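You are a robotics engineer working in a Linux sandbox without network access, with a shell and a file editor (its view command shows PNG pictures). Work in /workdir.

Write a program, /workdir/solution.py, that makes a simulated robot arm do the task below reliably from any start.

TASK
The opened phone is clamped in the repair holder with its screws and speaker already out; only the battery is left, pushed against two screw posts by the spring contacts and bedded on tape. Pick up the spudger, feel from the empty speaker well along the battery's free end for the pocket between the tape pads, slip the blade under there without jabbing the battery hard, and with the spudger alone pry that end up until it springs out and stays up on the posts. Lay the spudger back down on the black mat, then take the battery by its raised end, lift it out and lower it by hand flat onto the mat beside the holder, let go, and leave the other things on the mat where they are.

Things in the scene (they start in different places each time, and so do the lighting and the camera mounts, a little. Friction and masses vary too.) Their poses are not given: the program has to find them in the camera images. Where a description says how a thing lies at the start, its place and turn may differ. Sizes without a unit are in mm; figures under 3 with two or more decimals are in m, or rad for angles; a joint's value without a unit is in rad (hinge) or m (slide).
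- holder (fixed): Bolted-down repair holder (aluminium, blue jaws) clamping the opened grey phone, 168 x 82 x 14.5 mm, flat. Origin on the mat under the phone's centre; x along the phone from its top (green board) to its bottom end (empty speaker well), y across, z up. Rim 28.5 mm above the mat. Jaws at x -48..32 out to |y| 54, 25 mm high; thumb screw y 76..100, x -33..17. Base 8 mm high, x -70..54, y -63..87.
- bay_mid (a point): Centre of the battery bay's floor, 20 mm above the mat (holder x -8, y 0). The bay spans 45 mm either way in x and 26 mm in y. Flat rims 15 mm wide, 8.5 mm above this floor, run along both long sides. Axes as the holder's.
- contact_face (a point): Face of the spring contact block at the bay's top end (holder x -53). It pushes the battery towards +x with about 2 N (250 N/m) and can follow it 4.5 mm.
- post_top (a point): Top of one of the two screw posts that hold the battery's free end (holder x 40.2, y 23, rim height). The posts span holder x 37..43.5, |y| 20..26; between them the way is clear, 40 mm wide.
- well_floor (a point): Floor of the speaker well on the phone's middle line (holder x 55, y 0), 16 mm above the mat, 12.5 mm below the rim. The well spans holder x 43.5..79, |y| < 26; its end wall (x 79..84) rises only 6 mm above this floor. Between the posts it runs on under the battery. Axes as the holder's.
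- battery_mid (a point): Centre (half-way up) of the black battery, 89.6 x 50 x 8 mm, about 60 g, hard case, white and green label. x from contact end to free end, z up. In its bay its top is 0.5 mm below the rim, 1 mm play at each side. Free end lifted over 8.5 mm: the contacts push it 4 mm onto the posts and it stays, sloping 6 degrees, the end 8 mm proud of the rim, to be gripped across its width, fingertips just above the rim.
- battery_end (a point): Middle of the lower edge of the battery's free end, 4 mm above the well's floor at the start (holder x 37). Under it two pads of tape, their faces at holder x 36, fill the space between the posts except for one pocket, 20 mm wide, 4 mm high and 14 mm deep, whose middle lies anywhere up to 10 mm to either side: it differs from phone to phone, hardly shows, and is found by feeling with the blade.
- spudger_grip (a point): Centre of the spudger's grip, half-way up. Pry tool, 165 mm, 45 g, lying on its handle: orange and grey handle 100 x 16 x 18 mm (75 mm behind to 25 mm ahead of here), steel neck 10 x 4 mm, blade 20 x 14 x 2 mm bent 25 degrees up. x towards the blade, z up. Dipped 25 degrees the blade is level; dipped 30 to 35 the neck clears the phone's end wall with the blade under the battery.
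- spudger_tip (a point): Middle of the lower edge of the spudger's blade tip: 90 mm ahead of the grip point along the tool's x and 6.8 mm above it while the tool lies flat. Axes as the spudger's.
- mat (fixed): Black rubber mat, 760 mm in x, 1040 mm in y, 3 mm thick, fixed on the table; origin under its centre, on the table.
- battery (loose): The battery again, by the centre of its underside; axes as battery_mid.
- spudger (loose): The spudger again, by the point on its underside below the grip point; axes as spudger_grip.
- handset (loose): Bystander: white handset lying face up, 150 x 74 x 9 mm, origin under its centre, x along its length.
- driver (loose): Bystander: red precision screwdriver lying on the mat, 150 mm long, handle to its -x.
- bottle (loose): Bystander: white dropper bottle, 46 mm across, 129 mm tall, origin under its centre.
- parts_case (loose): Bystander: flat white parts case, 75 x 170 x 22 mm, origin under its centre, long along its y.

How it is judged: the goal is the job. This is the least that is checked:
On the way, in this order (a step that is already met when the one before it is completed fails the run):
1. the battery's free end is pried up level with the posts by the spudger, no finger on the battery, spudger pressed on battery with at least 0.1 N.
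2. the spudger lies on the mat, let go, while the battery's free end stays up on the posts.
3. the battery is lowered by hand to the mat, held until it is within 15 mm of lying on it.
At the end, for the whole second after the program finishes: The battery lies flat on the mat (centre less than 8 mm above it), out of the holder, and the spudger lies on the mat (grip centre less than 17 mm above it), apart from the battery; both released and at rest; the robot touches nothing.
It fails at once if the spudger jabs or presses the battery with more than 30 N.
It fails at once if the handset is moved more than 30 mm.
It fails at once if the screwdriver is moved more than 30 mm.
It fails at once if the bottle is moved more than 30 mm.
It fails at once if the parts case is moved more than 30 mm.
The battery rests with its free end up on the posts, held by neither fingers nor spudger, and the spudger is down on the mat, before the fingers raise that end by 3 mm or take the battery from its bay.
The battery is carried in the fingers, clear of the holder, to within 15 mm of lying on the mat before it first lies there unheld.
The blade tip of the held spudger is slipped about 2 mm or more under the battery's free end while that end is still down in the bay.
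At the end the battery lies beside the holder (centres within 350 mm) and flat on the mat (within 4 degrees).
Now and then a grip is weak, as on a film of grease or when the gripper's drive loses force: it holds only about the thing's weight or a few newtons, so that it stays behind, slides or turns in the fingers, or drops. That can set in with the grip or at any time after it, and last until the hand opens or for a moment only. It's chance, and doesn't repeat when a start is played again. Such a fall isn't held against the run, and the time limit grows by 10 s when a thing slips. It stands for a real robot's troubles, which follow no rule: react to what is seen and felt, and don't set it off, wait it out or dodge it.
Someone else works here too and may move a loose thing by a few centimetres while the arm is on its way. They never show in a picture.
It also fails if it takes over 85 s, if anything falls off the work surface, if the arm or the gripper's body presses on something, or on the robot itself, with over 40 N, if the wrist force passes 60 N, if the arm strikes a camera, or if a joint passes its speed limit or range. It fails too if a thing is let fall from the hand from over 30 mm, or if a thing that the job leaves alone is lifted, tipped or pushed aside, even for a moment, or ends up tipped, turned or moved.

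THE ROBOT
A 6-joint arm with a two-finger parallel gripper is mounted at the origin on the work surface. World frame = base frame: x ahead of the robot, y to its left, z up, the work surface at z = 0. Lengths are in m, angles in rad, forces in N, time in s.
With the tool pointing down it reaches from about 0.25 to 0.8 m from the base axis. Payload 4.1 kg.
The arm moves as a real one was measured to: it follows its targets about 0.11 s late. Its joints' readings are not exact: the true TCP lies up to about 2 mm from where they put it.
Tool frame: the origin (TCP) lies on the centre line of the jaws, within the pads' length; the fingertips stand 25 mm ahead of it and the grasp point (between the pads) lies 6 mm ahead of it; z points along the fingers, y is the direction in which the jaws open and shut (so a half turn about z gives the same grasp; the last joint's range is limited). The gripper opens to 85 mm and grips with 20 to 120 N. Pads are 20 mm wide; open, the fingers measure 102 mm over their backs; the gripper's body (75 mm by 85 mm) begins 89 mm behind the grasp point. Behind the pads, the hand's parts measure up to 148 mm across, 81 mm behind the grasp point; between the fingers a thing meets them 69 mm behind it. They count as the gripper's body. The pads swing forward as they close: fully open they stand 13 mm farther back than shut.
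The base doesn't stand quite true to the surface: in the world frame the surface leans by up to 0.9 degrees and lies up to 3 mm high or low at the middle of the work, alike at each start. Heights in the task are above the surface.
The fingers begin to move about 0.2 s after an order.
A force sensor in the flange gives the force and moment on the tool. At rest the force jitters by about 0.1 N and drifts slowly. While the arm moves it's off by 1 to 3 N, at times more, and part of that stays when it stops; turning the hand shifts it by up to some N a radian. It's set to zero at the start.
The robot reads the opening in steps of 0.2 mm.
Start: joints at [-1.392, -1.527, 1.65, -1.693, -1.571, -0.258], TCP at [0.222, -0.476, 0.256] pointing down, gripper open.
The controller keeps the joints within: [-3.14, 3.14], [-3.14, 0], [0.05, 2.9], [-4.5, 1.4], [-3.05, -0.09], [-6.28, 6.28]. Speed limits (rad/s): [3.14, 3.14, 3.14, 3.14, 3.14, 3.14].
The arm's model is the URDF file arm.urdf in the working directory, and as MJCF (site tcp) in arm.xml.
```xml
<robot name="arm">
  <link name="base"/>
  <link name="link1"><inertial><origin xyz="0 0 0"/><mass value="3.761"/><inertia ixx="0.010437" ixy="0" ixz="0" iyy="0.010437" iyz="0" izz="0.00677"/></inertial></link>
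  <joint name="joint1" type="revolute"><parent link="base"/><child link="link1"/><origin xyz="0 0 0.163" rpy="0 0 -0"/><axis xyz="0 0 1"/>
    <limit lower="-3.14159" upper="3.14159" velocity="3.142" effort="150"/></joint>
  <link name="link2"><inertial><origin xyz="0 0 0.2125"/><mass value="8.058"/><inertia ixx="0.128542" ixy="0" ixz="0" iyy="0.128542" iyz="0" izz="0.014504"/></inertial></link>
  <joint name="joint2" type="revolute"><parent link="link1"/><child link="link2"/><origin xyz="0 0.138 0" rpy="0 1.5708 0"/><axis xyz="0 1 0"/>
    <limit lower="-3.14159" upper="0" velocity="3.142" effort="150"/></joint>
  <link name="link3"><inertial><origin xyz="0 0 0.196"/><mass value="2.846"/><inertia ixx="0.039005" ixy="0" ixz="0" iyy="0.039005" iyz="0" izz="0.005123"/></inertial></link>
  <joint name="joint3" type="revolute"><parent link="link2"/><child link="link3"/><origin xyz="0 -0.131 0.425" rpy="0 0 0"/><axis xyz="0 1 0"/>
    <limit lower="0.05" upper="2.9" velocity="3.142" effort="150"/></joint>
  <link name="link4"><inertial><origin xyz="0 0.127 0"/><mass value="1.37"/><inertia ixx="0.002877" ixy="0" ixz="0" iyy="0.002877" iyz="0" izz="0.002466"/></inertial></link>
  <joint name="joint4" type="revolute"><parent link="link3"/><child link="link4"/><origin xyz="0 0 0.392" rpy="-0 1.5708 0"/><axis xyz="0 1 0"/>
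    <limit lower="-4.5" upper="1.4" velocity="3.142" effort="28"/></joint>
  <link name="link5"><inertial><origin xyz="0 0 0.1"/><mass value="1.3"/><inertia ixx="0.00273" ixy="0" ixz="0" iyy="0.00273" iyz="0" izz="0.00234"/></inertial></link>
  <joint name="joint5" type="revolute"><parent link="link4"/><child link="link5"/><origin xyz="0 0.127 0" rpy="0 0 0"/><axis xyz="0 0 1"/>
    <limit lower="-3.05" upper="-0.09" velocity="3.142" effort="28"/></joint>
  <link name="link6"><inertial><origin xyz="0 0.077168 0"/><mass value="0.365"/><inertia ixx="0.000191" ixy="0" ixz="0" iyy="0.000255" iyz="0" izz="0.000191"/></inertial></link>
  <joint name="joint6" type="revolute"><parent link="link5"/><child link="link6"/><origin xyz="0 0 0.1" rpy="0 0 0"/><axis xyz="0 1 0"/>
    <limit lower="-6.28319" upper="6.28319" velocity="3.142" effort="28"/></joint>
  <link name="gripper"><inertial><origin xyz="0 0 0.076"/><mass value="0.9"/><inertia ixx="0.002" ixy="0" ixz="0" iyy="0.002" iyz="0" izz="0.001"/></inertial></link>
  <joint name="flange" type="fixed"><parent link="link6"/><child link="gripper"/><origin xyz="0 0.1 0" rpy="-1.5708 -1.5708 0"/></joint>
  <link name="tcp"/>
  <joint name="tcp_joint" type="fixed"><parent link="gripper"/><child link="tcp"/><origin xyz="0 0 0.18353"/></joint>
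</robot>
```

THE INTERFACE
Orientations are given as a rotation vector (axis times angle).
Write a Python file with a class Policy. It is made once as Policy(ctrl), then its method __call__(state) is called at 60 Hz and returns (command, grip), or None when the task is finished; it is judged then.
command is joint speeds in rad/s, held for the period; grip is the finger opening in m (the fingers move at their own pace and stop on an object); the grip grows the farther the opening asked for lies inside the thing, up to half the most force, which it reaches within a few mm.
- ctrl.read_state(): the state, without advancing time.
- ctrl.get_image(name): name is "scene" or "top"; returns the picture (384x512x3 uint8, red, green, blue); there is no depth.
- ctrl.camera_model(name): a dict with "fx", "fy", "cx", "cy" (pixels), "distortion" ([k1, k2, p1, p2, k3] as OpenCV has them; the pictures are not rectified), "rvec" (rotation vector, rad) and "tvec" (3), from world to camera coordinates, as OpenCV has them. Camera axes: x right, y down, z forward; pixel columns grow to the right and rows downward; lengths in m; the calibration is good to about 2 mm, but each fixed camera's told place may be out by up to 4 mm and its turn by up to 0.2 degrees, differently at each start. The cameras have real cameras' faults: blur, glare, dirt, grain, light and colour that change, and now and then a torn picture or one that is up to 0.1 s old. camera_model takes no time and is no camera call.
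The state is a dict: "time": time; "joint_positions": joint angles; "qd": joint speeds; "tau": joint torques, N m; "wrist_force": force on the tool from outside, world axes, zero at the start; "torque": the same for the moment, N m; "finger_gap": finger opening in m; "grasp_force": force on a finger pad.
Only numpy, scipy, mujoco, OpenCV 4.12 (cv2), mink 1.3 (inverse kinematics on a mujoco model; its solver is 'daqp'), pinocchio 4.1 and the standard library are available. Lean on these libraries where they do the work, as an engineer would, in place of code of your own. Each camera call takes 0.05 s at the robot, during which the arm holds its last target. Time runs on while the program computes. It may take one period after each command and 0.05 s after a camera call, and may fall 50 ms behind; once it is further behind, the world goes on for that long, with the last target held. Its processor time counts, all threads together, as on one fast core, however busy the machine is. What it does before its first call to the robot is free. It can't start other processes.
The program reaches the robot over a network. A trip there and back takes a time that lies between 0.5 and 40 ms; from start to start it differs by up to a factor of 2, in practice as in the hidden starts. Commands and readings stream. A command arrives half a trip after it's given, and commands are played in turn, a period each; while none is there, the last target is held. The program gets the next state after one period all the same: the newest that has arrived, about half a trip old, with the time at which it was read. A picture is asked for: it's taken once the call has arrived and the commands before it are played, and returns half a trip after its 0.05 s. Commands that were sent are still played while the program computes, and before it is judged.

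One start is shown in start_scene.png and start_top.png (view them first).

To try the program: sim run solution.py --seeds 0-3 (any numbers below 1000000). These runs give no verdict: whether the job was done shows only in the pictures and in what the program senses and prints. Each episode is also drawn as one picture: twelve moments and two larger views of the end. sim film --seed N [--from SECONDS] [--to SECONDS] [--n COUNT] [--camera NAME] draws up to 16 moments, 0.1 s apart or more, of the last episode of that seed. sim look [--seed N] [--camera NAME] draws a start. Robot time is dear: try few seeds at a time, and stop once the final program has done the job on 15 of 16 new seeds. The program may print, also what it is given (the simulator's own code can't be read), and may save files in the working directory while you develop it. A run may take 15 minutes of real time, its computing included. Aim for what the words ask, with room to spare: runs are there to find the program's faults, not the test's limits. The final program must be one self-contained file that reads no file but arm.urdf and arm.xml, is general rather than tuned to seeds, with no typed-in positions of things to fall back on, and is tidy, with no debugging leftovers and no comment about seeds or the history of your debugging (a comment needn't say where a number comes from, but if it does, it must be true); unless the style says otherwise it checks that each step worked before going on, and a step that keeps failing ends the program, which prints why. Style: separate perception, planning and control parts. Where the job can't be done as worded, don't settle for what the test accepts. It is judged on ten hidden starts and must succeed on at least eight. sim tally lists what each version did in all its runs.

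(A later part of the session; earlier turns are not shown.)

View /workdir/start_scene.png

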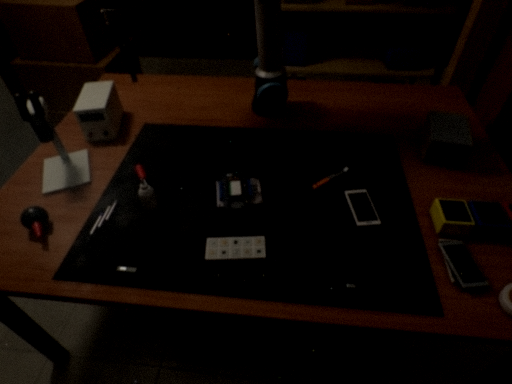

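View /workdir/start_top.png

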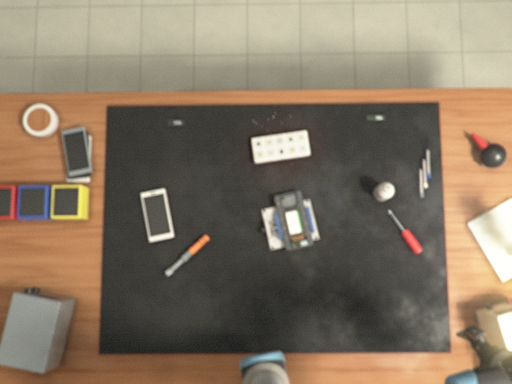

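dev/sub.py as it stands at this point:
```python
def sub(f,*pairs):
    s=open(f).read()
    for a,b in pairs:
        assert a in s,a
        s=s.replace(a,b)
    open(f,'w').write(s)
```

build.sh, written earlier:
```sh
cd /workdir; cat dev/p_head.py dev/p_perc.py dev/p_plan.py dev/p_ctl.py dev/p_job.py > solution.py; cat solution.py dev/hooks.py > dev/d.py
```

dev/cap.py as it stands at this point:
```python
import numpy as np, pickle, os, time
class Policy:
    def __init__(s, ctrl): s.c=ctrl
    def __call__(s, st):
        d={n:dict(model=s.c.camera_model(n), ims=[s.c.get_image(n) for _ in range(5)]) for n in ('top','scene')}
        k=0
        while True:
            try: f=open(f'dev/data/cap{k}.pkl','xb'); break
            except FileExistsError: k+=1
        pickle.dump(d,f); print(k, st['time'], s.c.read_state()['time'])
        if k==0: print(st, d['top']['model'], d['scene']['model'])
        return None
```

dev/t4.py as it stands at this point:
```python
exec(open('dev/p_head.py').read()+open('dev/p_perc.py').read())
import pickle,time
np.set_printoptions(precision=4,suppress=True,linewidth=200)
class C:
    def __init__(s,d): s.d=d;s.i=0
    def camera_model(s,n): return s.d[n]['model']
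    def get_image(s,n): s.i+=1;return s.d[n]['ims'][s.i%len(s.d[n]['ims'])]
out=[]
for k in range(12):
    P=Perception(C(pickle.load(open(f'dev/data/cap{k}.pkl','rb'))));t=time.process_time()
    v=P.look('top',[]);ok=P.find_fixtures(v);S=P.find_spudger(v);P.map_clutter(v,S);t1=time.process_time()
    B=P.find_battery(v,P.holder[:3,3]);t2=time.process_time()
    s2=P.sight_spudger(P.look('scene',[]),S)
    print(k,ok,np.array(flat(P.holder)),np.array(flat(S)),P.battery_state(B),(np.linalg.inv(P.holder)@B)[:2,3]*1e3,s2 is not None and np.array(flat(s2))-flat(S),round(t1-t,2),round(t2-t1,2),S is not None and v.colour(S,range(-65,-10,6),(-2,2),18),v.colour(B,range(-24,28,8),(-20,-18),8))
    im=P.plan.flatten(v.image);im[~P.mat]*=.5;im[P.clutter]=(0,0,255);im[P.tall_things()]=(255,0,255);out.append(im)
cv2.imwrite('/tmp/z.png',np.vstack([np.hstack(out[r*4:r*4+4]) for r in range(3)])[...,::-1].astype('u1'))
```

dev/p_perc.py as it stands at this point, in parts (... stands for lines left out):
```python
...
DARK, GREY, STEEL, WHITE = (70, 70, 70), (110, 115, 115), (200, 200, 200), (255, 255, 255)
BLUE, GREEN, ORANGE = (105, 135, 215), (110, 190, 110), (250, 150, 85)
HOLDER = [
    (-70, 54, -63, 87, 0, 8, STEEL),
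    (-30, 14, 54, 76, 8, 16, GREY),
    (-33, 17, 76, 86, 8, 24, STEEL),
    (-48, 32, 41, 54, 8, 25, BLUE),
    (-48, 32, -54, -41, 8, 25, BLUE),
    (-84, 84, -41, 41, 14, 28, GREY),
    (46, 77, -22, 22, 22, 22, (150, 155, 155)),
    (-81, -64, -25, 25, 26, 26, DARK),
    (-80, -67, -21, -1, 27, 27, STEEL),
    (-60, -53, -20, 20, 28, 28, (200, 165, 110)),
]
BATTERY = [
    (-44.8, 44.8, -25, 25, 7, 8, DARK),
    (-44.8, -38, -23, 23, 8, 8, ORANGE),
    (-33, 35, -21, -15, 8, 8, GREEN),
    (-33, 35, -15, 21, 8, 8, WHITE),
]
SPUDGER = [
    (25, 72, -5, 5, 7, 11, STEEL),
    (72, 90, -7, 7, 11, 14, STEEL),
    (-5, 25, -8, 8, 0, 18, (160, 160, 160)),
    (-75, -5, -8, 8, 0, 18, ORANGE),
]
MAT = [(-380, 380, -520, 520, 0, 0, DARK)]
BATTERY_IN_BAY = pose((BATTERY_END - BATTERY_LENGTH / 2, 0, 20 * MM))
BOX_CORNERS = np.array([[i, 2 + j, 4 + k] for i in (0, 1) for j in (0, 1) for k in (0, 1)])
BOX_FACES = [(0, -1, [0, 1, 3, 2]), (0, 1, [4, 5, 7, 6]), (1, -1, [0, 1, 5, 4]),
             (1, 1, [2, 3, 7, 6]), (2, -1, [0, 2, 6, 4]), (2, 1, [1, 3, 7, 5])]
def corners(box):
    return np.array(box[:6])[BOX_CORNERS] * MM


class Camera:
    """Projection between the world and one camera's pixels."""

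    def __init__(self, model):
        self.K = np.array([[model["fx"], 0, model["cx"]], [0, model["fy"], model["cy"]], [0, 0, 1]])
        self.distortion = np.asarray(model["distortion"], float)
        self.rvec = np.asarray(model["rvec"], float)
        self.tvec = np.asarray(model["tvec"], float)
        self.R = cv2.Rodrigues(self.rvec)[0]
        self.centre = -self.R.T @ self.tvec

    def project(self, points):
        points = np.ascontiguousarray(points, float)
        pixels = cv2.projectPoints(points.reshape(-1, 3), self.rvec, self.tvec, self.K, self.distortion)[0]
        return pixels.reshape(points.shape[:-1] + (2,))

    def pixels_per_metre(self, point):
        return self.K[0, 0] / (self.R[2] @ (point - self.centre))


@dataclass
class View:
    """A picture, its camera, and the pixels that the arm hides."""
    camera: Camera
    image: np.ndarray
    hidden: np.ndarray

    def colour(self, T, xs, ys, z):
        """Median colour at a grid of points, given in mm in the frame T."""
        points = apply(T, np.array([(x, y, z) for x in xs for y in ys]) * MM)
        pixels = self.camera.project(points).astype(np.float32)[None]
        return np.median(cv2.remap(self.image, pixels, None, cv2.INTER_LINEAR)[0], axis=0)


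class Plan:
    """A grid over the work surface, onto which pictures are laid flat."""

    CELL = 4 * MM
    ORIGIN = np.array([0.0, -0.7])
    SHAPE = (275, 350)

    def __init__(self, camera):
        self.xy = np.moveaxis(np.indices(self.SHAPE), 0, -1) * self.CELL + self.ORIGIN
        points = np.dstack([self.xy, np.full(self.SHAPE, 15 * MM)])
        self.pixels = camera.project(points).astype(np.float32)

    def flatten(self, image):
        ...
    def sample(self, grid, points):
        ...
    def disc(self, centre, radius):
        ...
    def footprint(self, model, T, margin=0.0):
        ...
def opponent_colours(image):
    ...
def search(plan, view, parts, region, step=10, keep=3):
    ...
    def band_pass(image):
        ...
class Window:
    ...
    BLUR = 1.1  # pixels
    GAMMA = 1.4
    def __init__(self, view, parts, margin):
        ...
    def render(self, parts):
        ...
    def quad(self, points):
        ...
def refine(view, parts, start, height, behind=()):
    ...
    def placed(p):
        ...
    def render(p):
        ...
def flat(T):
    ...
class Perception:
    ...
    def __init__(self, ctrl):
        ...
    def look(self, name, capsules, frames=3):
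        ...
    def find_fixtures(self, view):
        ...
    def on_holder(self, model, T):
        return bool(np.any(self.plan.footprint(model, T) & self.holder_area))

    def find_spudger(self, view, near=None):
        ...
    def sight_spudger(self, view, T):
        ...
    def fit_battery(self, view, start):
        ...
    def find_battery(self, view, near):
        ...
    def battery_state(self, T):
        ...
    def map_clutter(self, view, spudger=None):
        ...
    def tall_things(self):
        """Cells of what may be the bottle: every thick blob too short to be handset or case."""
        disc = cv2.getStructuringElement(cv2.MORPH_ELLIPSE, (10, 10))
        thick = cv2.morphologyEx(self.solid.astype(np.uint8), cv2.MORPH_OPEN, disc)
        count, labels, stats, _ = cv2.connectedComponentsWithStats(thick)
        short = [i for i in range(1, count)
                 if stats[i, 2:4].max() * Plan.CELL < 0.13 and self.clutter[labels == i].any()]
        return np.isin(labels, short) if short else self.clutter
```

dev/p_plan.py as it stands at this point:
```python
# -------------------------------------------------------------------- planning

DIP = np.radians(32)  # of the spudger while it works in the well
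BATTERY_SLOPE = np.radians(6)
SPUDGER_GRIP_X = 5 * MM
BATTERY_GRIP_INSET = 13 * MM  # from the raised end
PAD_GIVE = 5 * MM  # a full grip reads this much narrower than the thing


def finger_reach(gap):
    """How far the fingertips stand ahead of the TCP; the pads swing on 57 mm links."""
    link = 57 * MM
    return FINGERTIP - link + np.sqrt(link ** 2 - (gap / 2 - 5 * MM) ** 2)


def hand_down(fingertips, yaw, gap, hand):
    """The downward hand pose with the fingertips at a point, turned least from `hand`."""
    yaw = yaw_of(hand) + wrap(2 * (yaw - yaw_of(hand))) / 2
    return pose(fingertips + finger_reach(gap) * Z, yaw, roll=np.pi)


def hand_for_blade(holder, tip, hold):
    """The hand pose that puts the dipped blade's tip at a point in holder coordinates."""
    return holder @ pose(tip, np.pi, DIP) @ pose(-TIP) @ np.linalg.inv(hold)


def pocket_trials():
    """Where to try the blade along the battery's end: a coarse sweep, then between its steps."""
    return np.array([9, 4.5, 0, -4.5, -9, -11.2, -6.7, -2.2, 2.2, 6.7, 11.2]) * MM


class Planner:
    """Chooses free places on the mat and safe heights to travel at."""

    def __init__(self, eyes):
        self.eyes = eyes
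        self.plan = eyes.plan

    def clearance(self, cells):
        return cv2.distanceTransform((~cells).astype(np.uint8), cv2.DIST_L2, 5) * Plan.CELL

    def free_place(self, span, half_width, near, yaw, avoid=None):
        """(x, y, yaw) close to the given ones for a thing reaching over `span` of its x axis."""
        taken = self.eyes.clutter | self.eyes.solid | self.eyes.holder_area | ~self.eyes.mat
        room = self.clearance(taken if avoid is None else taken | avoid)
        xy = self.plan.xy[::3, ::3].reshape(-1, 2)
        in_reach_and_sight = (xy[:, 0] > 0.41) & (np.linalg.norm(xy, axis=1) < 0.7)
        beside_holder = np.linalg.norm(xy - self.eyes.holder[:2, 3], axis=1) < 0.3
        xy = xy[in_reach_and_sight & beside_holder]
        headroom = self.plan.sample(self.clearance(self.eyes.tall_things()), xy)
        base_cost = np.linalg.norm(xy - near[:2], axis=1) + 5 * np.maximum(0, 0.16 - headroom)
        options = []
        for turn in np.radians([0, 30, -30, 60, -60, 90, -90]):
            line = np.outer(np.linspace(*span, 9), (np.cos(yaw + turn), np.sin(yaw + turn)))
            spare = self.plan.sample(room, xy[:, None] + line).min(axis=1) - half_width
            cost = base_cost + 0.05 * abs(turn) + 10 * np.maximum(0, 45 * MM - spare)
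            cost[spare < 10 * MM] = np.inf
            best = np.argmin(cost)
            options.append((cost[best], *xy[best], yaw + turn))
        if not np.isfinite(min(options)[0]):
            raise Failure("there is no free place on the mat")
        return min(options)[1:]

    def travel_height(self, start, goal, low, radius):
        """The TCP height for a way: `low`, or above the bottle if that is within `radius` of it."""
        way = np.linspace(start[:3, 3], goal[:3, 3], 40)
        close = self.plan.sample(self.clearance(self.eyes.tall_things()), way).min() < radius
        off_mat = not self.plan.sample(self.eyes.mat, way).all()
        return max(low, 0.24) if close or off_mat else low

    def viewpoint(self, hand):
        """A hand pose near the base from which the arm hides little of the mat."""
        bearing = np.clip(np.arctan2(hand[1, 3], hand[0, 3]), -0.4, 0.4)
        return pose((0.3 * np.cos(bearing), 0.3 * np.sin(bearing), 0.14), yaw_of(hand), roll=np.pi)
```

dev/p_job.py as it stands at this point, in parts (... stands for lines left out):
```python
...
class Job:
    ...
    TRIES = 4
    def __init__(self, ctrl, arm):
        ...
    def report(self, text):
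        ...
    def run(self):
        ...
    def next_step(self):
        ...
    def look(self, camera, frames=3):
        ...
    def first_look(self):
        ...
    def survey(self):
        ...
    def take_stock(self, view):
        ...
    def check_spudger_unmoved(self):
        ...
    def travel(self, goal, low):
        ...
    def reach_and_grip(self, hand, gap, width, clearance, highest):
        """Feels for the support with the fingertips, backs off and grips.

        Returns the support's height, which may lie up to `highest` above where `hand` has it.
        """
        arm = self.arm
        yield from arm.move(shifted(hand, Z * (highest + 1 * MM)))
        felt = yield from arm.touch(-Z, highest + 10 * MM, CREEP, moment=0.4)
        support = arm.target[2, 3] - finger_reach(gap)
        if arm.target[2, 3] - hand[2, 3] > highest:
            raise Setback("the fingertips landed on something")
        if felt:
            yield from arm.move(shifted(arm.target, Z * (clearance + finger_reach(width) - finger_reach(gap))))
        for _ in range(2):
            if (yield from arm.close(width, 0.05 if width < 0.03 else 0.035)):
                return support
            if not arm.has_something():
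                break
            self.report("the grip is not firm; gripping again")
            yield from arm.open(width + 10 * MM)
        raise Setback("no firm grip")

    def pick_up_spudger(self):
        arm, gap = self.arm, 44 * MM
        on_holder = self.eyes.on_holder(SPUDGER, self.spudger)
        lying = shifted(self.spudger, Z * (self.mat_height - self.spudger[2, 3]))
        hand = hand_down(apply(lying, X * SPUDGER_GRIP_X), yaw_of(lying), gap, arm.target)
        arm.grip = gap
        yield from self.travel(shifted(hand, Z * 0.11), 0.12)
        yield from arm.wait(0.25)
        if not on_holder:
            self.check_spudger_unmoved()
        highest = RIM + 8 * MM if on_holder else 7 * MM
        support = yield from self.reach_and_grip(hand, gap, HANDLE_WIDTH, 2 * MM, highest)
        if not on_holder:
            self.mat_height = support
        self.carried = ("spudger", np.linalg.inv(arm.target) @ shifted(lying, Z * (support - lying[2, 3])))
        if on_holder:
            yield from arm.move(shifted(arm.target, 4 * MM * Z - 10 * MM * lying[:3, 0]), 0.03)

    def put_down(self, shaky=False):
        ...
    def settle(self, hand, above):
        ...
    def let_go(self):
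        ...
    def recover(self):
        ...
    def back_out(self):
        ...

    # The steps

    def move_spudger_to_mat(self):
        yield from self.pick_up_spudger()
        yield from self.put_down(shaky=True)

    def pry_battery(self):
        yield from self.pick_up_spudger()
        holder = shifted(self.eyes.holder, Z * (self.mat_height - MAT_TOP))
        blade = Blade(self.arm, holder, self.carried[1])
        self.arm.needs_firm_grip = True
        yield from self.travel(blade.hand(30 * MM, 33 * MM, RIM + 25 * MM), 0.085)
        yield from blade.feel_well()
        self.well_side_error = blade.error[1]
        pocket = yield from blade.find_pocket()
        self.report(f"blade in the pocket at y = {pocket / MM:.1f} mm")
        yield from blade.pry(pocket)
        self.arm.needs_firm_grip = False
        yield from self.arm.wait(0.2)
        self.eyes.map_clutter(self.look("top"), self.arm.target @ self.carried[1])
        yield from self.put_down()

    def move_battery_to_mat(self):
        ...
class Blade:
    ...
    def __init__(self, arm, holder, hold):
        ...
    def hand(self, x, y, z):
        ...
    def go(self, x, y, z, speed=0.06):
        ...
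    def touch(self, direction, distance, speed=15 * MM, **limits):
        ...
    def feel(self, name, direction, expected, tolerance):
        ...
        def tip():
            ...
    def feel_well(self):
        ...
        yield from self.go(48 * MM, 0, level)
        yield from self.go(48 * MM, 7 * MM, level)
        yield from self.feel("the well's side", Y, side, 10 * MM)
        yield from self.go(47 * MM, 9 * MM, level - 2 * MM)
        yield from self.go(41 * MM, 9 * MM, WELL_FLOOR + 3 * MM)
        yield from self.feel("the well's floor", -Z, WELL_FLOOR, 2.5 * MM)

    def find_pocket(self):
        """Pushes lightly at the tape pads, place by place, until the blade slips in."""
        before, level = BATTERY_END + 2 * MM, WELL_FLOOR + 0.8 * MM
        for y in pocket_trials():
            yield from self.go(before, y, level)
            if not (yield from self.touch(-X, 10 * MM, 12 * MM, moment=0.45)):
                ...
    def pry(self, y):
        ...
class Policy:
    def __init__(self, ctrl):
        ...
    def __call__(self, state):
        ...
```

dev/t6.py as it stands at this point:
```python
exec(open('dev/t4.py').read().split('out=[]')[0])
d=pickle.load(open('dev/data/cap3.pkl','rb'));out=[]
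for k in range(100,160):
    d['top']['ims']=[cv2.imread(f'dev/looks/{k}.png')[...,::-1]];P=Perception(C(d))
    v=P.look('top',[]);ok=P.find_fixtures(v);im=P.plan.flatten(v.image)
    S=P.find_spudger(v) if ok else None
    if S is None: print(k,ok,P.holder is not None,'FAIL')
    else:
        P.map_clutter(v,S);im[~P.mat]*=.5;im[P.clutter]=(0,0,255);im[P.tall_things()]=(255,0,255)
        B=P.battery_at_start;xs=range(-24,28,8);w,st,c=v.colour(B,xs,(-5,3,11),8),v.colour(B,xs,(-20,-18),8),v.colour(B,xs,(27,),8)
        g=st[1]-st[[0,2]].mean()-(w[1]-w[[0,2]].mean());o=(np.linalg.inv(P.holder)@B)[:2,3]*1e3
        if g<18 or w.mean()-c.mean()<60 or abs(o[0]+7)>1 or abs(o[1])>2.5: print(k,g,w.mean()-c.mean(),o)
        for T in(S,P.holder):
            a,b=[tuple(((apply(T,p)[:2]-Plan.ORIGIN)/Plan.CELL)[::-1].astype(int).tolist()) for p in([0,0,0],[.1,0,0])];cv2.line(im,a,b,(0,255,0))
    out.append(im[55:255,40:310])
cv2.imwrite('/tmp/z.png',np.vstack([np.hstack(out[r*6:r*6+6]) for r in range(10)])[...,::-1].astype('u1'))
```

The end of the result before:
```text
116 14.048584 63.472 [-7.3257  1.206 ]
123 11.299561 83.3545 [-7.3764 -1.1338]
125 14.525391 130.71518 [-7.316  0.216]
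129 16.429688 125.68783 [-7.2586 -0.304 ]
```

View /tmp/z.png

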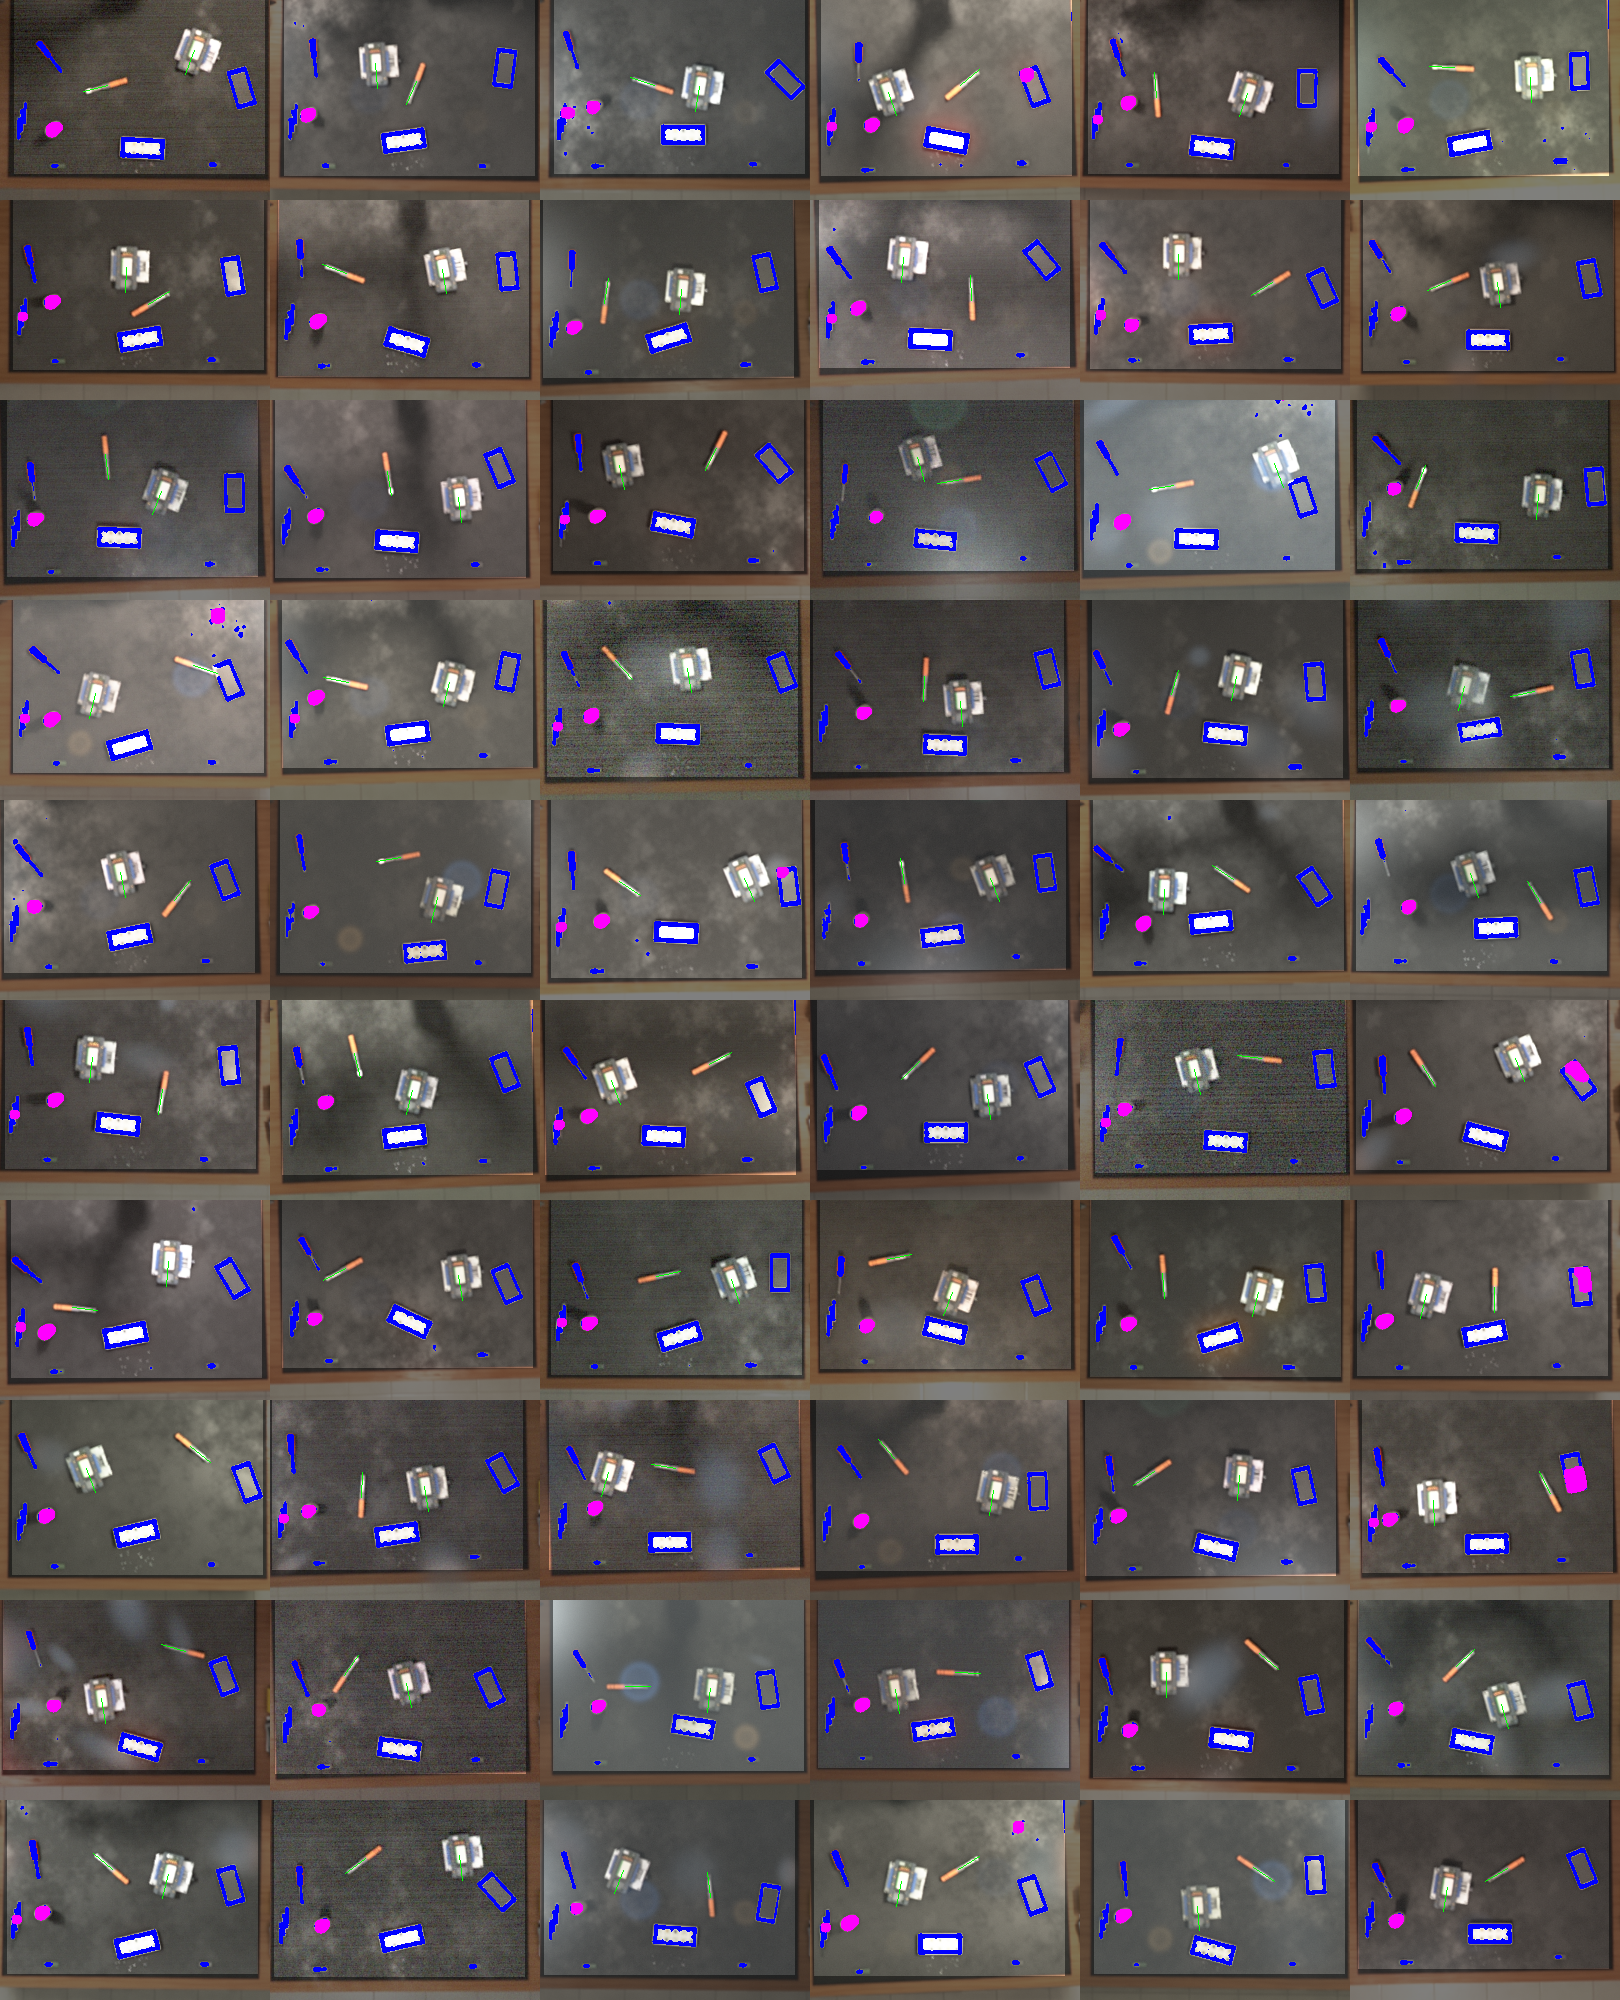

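```bash
cd /workdir; sim run dev/cap.py --seeds 144,128,117,108,149 | grep -A2 ran | grep -v peaks | head -5;  ls dev/data/cap*|wc -l; cat > dev/t7.py <<'E'
exec(open('dev/t4.py').read().split('out=[]')[0])
import glob
out=[];o2=[]
for k in range(12,len(glob.glob('dev/data/cap*'))):
    P=Perception(C(pickle.load(open(f'dev/data/cap{k}.pkl','rb'))))
    v=P.look('top',[]);P.find_fixtures(v);S=P.find_spudger(v);P.map_clutter(v,S)
    n,lab,st,ce=cv2.connectedComponentsWithStats(P.tall_things().astype('u1'));i=1+np.argmax(st[1:,4]);c=ce[i][::-1]*Plan.CELL+Plan.ORIGIN
    e=v.camera.centre;b=np.r_[e[:2]+(c-e[:2])*(e[2]-.05)/(e[2]-.015),0]
    print(k,b,(apply(np.linalg.inv(P.holder),b)*1e3).round(),(apply(np.linalg.inv(S),b)*1e3).round())
    for view,o in((v,out),(P.look('scene',[]),o2)):
        u=view.camera.project(np.array([b+.003*Z,b+.09*Z,b+.132*Z]));im=view.image if o is out else 255*(view.image/255)**.55
        im=cv2.resize(cv2.getRectSubPix(im.astype('f4'),(100,100),tuple(map(float,u[0]))),None,fx=4,fy=4,interpolation=cv2.INTER_CUBIC)
        for p in u: cv2.circle(im,tuple(((p-u[0])*4+200).astype(int).tolist()),2,(255,0,0),-1)
        o.append(im)
cv2.imwrite('/tmp/z.png',np.vstack([np.hstack(out),np.hstack(o2)])[...,::-1].clip(0,255).astype('u1'))
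E
python dev/t7.py
```

View /tmp/z.png

```text
seed 144: ran (1.81 s)
  printed:
--
seed 128: ran (1.81 s)
  printed:
17
12 [ 0.7091 -0.292   0.    ] [133. -71.  -3.] [196. 341.  -3.]
13 [ 0.5799 -0.3385  0.    ] [  23. -570.   -3.] [-24.  79.  -3.]
14 [ 0.6443 -0.3177  0.    ] [145.  -7.  -3.] [291. 205.  -3.]
15 [ 0.693  -0.3744  0.    ] [ 183. -404.   -3.] [-99. 102.  -3.]
16 [ 0.6403 -0.3274  0.    ] [  22. -362.   -3.] [-164.    5.   -3.]
```

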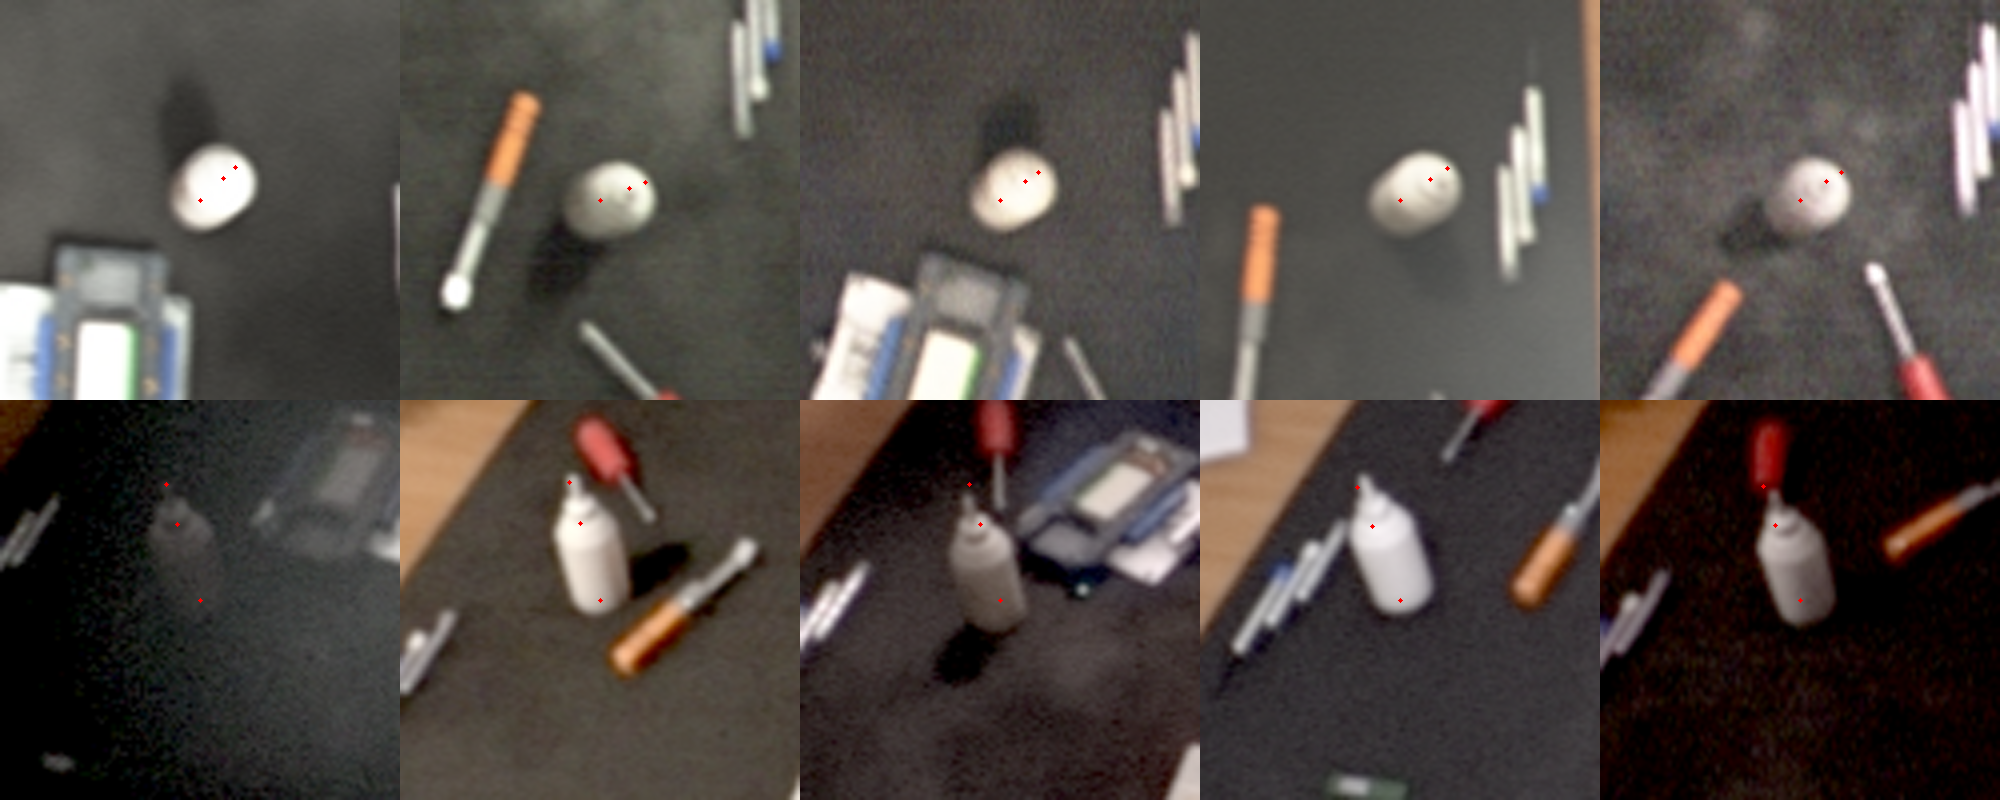

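```bash
cd /workdir/dev; python - <<'E'
from sub import sub
sub('p_perc.py',
("""        return np.isin(labels, short) if short else self.clutter
""",'''        return np.isin(labels, short) if short else self.clutter

    def bottle(self):
        """Where the bottle stands, if a round, sharp-edged blob stands free; otherwise None."""
        count, labels, _, centres = cv2.connectedComponentsWithStats(self.solid.astype(np.uint8))
        found = []
        for i in range(1, count):
            blob = labels == i
            if 90 < blob.sum() < 300 and self.clutter[blob].mean() > 0.5:
                sides = cv2.minAreaRect(np.argwhere(blob).astype(np.float32))[1]
                if min(sides) * Plan.CELL > 38 * MM and max(sides) * Plan.CELL < 85 * MM:
                    found.append((self.clutter[blob].sum(), *(centres[i][::-1] * Plan.CELL + Plan.ORIGIN)))
        if not found:
            return None
        eye = self.cameras["top"].centre
        seen = np.r_[max(found)[1:], Plan.HEIGHT]
        return eye + (seen - eye) * (eye[2] - 42 * MM) / (eye[2] - Plan.HEIGHT)
'''),
("    CELL = 4 * MM\n","    CELL = 4 * MM\n    HEIGHT = 15 * MM\n"),("np.full(self.SHAPE, 15 * MM)","np.full(self.SHAPE, self.HEIGHT)"),
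("""        return bool(np.any(self.plan.footprint(model, T) & self.holder_area))""",
"""        return bool(np.any(self.plan.footprint(model, T) & self.plan.footprint(HOLDER, self.holder, -4 * MM)))"""),
)
sub('p_plan.py',
('''def hand_down(fingertips, yaw, gap, hand):
    """The downward hand pose with the fingertips at a point, turned least from `hand`."""
    yaw = yaw_of(hand) + wrap(2 * (yaw - yaw_of(hand))) / 2
    return pose(fingertips + finger_reach(gap) * Z, yaw, roll=np.pi)
''','''def fingertip_height(hand, gap):
    """The height of the pads' lowest corner."""
    return hand[2, 3] + finger_reach(gap) * hand[2, 2] - PAD_WIDTH / 2 * abs(hand[2, 0])


def hand_down(fingertips, yaw, gap, hand, lean=0.0):
    """The hand pose with the fingertips on a point and the jaws across the direction `yaw`.

    The wrist leans towards that direction by `lean`; the turn from `hand` is the smaller one.
    """
    flip = np.pi * (abs(wrap(yaw - yaw_of(hand))) > np.pi / 2)
    T = pose(fingertips, yaw, lean) @ pose(finger_reach(gap) * Z, flip, roll=np.pi)
    return shifted(T, Z * (fingertips[2] - fingertip_height(T, gap)))
'''),
("PAD_GIVE =","PAD_WIDTH = 20 * MM\nPAD_GIVE ="),
('''    def viewpoint(''','''    def lean_for(self, spudger):
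        """How far to lean the hand along the spudger to keep its knuckles off the bottle."""
        bottle = self.eyes.bottle()
        if bottle is None:
            return 0.0
        along, across, _ = apply(np.linalg.inv(spudger), bottle) - SPUDGER_GRIP_X * X
        return -np.copysign(np.radians(20), along) if abs(along) < 0.07 and abs(across) < 0.115 else 0.0

    def check_room_to_pry(self):
        bottle = self.eyes.bottle()
        if bottle is not None:
            along, across, _ = apply(np.linalg.inv(self.eyes.holder), bottle)
            if 0 < along < 0.19 and abs(across) < 0.04:
                raise Failure("the bottle stands where the spudger's handle has to go")

    def viewpoint('''))
sub('p_job.py',
("support = arm.target[2, 3] - finger_reach(gap)","support = fingertip_height(arm.target, gap)"),
("""            yield from arm.move(shifted(arm.target, Z * (clearance + finger_reach(width) - finger_reach(gap))))
""","""            swing = support - fingertip_height(arm.target, width)
            yield from arm.move(shifted(arm.target, Z * (clearance + swing)))
"""),
("""        hand = hand_down(apply(lying, X * SPUDGER_GRIP_X), yaw_of(lying), gap, arm.target)
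""","""        lean = self.planner.lean_for(lying)
        hand = hand_down(apply(lying, X * SPUDGER_GRIP_X), yaw_of(lying), gap, arm.target, lean)
"""),
("arm, gap = self.arm, 44 * MM","arm, gap = self.arm, 42 * MM"),
("""    def pry_battery(self):
""","""    def pry_battery(self):
        self.planner.check_room_to_pry()
"""))
E
cat > inject.py <<'E'


FAULTS={}  # keyed by holder cell
PH={'name':None,'t':0}
def mark(cls,name):
    f=getattr(cls,name)
    def g(s,*a,**k):
        PH[name+(':'+s.carried[0] if name=='put_down' else '')]=PH.get(name+(':'+s.carried[0] if name=='put_down' else ''),LOG[-1]['time'])
        return (yield from f(s,*a,**k))
    setattr(cls,name,g)
for c,n in((Blade,'find_pocket'),(Blade,'pry'),(Blade,'feel_well'),(Job,'put_down')): mark(c,n)
_ck=Blade.__init__
def ini(s,*a): PH.setdefault('carry',LOG[-1]['time']);_ck(s,*a)
Blade.__init__=ini
_P2=Policy
class Policy(_P2):
    active=None;plan=None
    def __call__(s,st):
        real=dict(st);t=st['time'];a=s.arm
        if s.active and s.active['kind']=='grease' and real['finger_gap']>s.active['w']-.003:
            st=dict(st,finger_gap=s.active['w']-.0048,grasp_force=59.)
        r=_P2.__call__(s,st)
        if r is None: return r
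        if s.plan is None and s.job.eyes.holder is not None: s.plan=list(pick(s.job.eyes.holder));print('   FAULTS',s.plan)
        for f in s.plan or []:
            if not s.active and f[0] in PH and t>PH[f[0]]+f[1] and a.held_gap:
                s.plan.remove(f);w=a.held_gap+.0048;s.active=dict(kind=f[2],F=f[3],t=t,w=w,g=w-.001);print('   INJECT',round(t,1),f)
        if s.active:
            A=s.active
            if a.grip>A['w'] or (A['kind']=='drop' and t>A['t']+.35) or real['finger_gap']<A['w']-.008: s.active=None
            elif A['kind']=='drop': return r[0],A['w']+.002
            else:
                if t>A['t']+.3: A['g']+=np.clip(real['grasp_force']-A['F'],-3,6)*4e-6
                if real['grasp_force']<.02 and t>A['t']+.3:
                    A['z']=A.get('z',0)+1
                    if A['z']>25: s.active=None
                return r[0],A['g']
        return r
E
cd ..; sh dev/build.sh; cat >> dev/t6.py <<'E'
E
sed -i 's/        B=P.battery_at_start;/        bt=P.bottle();print(k,"nobottle") if bt is None or bt[1]>-.2 else None\n        B=P.battery_at_start;/' dev/t6.py; OPENBLAS_NUM_THREADS=1 python dev/t6.py
cat dev/d.py dev/inject.py > dev/i.py; cat >> dev/i.py <<'E'
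def pick(H):
    k=(round(H[0,3],2),round(H[1,3],2))
    return {(.6,-.19):[('find_pocket',.5,'drop',0),('put_down:battery',.1,'drop',0)],
            (.49,.04):[('feel_well',2.5,'grease',2.5),('put_down:battery',-9,'grease',1.5)],
            (.47,.05):[('carry',1.3,'drop',0),('put_down:battery',.7,'drop',0)]}.get(k,[])
E
sim run dev/i.py --seeds 9,10,11,117
```

```text
116 14.048584 63.472 [-7.3257  1.206 ]
123 11.299561 83.3545 [-7.3764 -1.1338]
125 14.525391 130.71518 [-7.316  0.216]
129 16.429688 125.68783 [-7.2586 -0.304 ]
seed 9: ran (75.6 s, 2.57 s of it while the program computed)
  peaks (forces smoothed over 0.04 s; joint_speed as a share of its limit): {'wrist_N': 33.43, 'joint_speed': 0.7}; upsets: ['spudger was moved 22 mm at 2.9 s']
  printed:
      0.1 s  battery: down
       FAULTS [('find_pocket', 0.5, 'drop', 0), ('put_down:battery', 0.1, 'drop', 0)]
      3.8 s  pry_battery: the spudger has been moved
         shift [-0.6 -5. ]
      5.0 s  battery: down
         error [-1.2 -2.1  2.9]
       INJECT 19.6 ('find_pocket', 0.5, 'drop', 0)
     20.1 s  pry_battery: the grip has gone weak
     20.5 s  recovering: the thing slipped out of the fingers
         shift [-0.4 -0.7]
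     22.8 s  battery: down
         shift [-0.8 -2.3]
     40.4 s  battery: down
     52.2 s  pry_battery: the blade does not feel the battery's end where it should be
     53.4 s  recovering: the hand ran into something
         shift [ 4.8 -4.8]
     60.1 s  battery: astray
     66.2 s  move_battery_to_mat: no firm grip
         shift [ 4.2 -3.3]
     67.9 s  battery: up
     72.9 s  move_battery_to_mat: no firm grip
     74.0 s  giving up: the hand ran into something
         dev/data/r_60_-19.pkl mat 3.5
seed 10: ran (71.37 s, 2.08 s of it while the program computed)
  peaks (forces smoothed over 0.04 s; joint_speed as a share of its limit): {'wrist_N': 17.49, 'joint_speed': 0.76}
  printed:
      0.1 s  battery: down
       FAULTS [('feel_well', 2.5, 'grease', 2.5), ('put_down:battery', -9, 'grease', 1.5)]
       INJECT 10.6 ('feel_well', 2.5, 'grease', 2.5)
     12.6 s  pry_battery: the grip has gone weak
     12.9 s  recovering: the thing slipped out of the fingers
         shift [-0.1 -0.3]
     14.7 s  battery: down
     28.7 s  it hangs 8 mm low; pressing it level
         shift [ 0. -0.]
     31.7 s  battery: down
         error [-0.7 -1.6 -3.2]
     50.1 s  blade in the pocket at y = -4.5 mm
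         shift [4.1 0.7]
     58.6 s  battery: up
       INJECT 64.2 ('put_down:battery', -9, 'grease', 1.5)
     69.4 s  battery: mat
     69.4 s  done: battery and spudger lie on the mat
         dev/data/r_48_3.pkl mat 3.1
seed 11: stopped at 85.00 s: out of time (85.0 s, 1.9 s of it while the program computed)
  peaks (forces smoothed over 0.04 s; joint_speed as a share of its limit): {'wrist_N': 46.61, 'joint_speed': 0.84}
  printed:
      0.1 s  battery: down
       FAULTS [('carry', 1.3, 'drop', 0), ('put_down:battery', 0.7, 'drop', 0)]
      6.7 s  the grip is not firm; gripping again
       INJECT 9.6 ('carry', 1.3, 'drop', 0)
     10.1 s  pry_battery: the grip has gone weak
     10.5 s  recovering: the thing slipped out of the fingers
         shift [-0.9 -2.1]
     12.1 s  battery: down
         error [-6.7  8.9  9.3]
     35.5 s  pry_battery: the blade finds no pocket
     36.6 s  recovering: the hand ran into something
         shift [-0.6 -1. ]
     42.8 s  battery: down
         error [-4.2  9.1 10.8]
     67.6 s  pry_battery: the blade finds no pocket
     68.8 s  recovering: the hand ran into something
     69.4 s  recovering: the hand ran into something
     72.2 s  it hangs 10 mm low; pressing it level
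         shift [-0.3  0.5]
     75.1 s  battery: down
     82.8 s  pry_battery: the blade does not feel the rim where it should be
seed 117: ran (48.0 s, 1.65 s of it while the program computed)
  peaks (forces smoothed over 0.04 s; joint_speed as a share of its limit): {'wrist_N': 10.22, 'joint_speed': 0.51}; upsets: ['spudger was moved 29 mm at 2.0 s']
  printed:
      0.0 s  battery: down
       FAULTS []
      3.2 s  pry_battery: the spudger has been moved
         shift [ 0. -0.]
      5.9 s  battery: down
         error [-3.2 -3.6 -2.1]
     26.3 s  blade in the pocket at y = 0.0 mm
         shift [4.6 0.6]
     35.1 s  battery: up
     46.0 s  battery: mat
     46.0 s  done: battery and spudger lie on the mat
         dev/data/r_61_23.pkl mat 3.8
seed 9 drawn, picture: /workdir/pics/film_30_9.png
seed 10 drawn, picture: /workdir/pics/film_30_10.png
seed 11 drawn, picture: /workdir/pics/film_30_11.png
seed 117 drawn, picture: /workdir/pics/film_30_117.png
4 run
```

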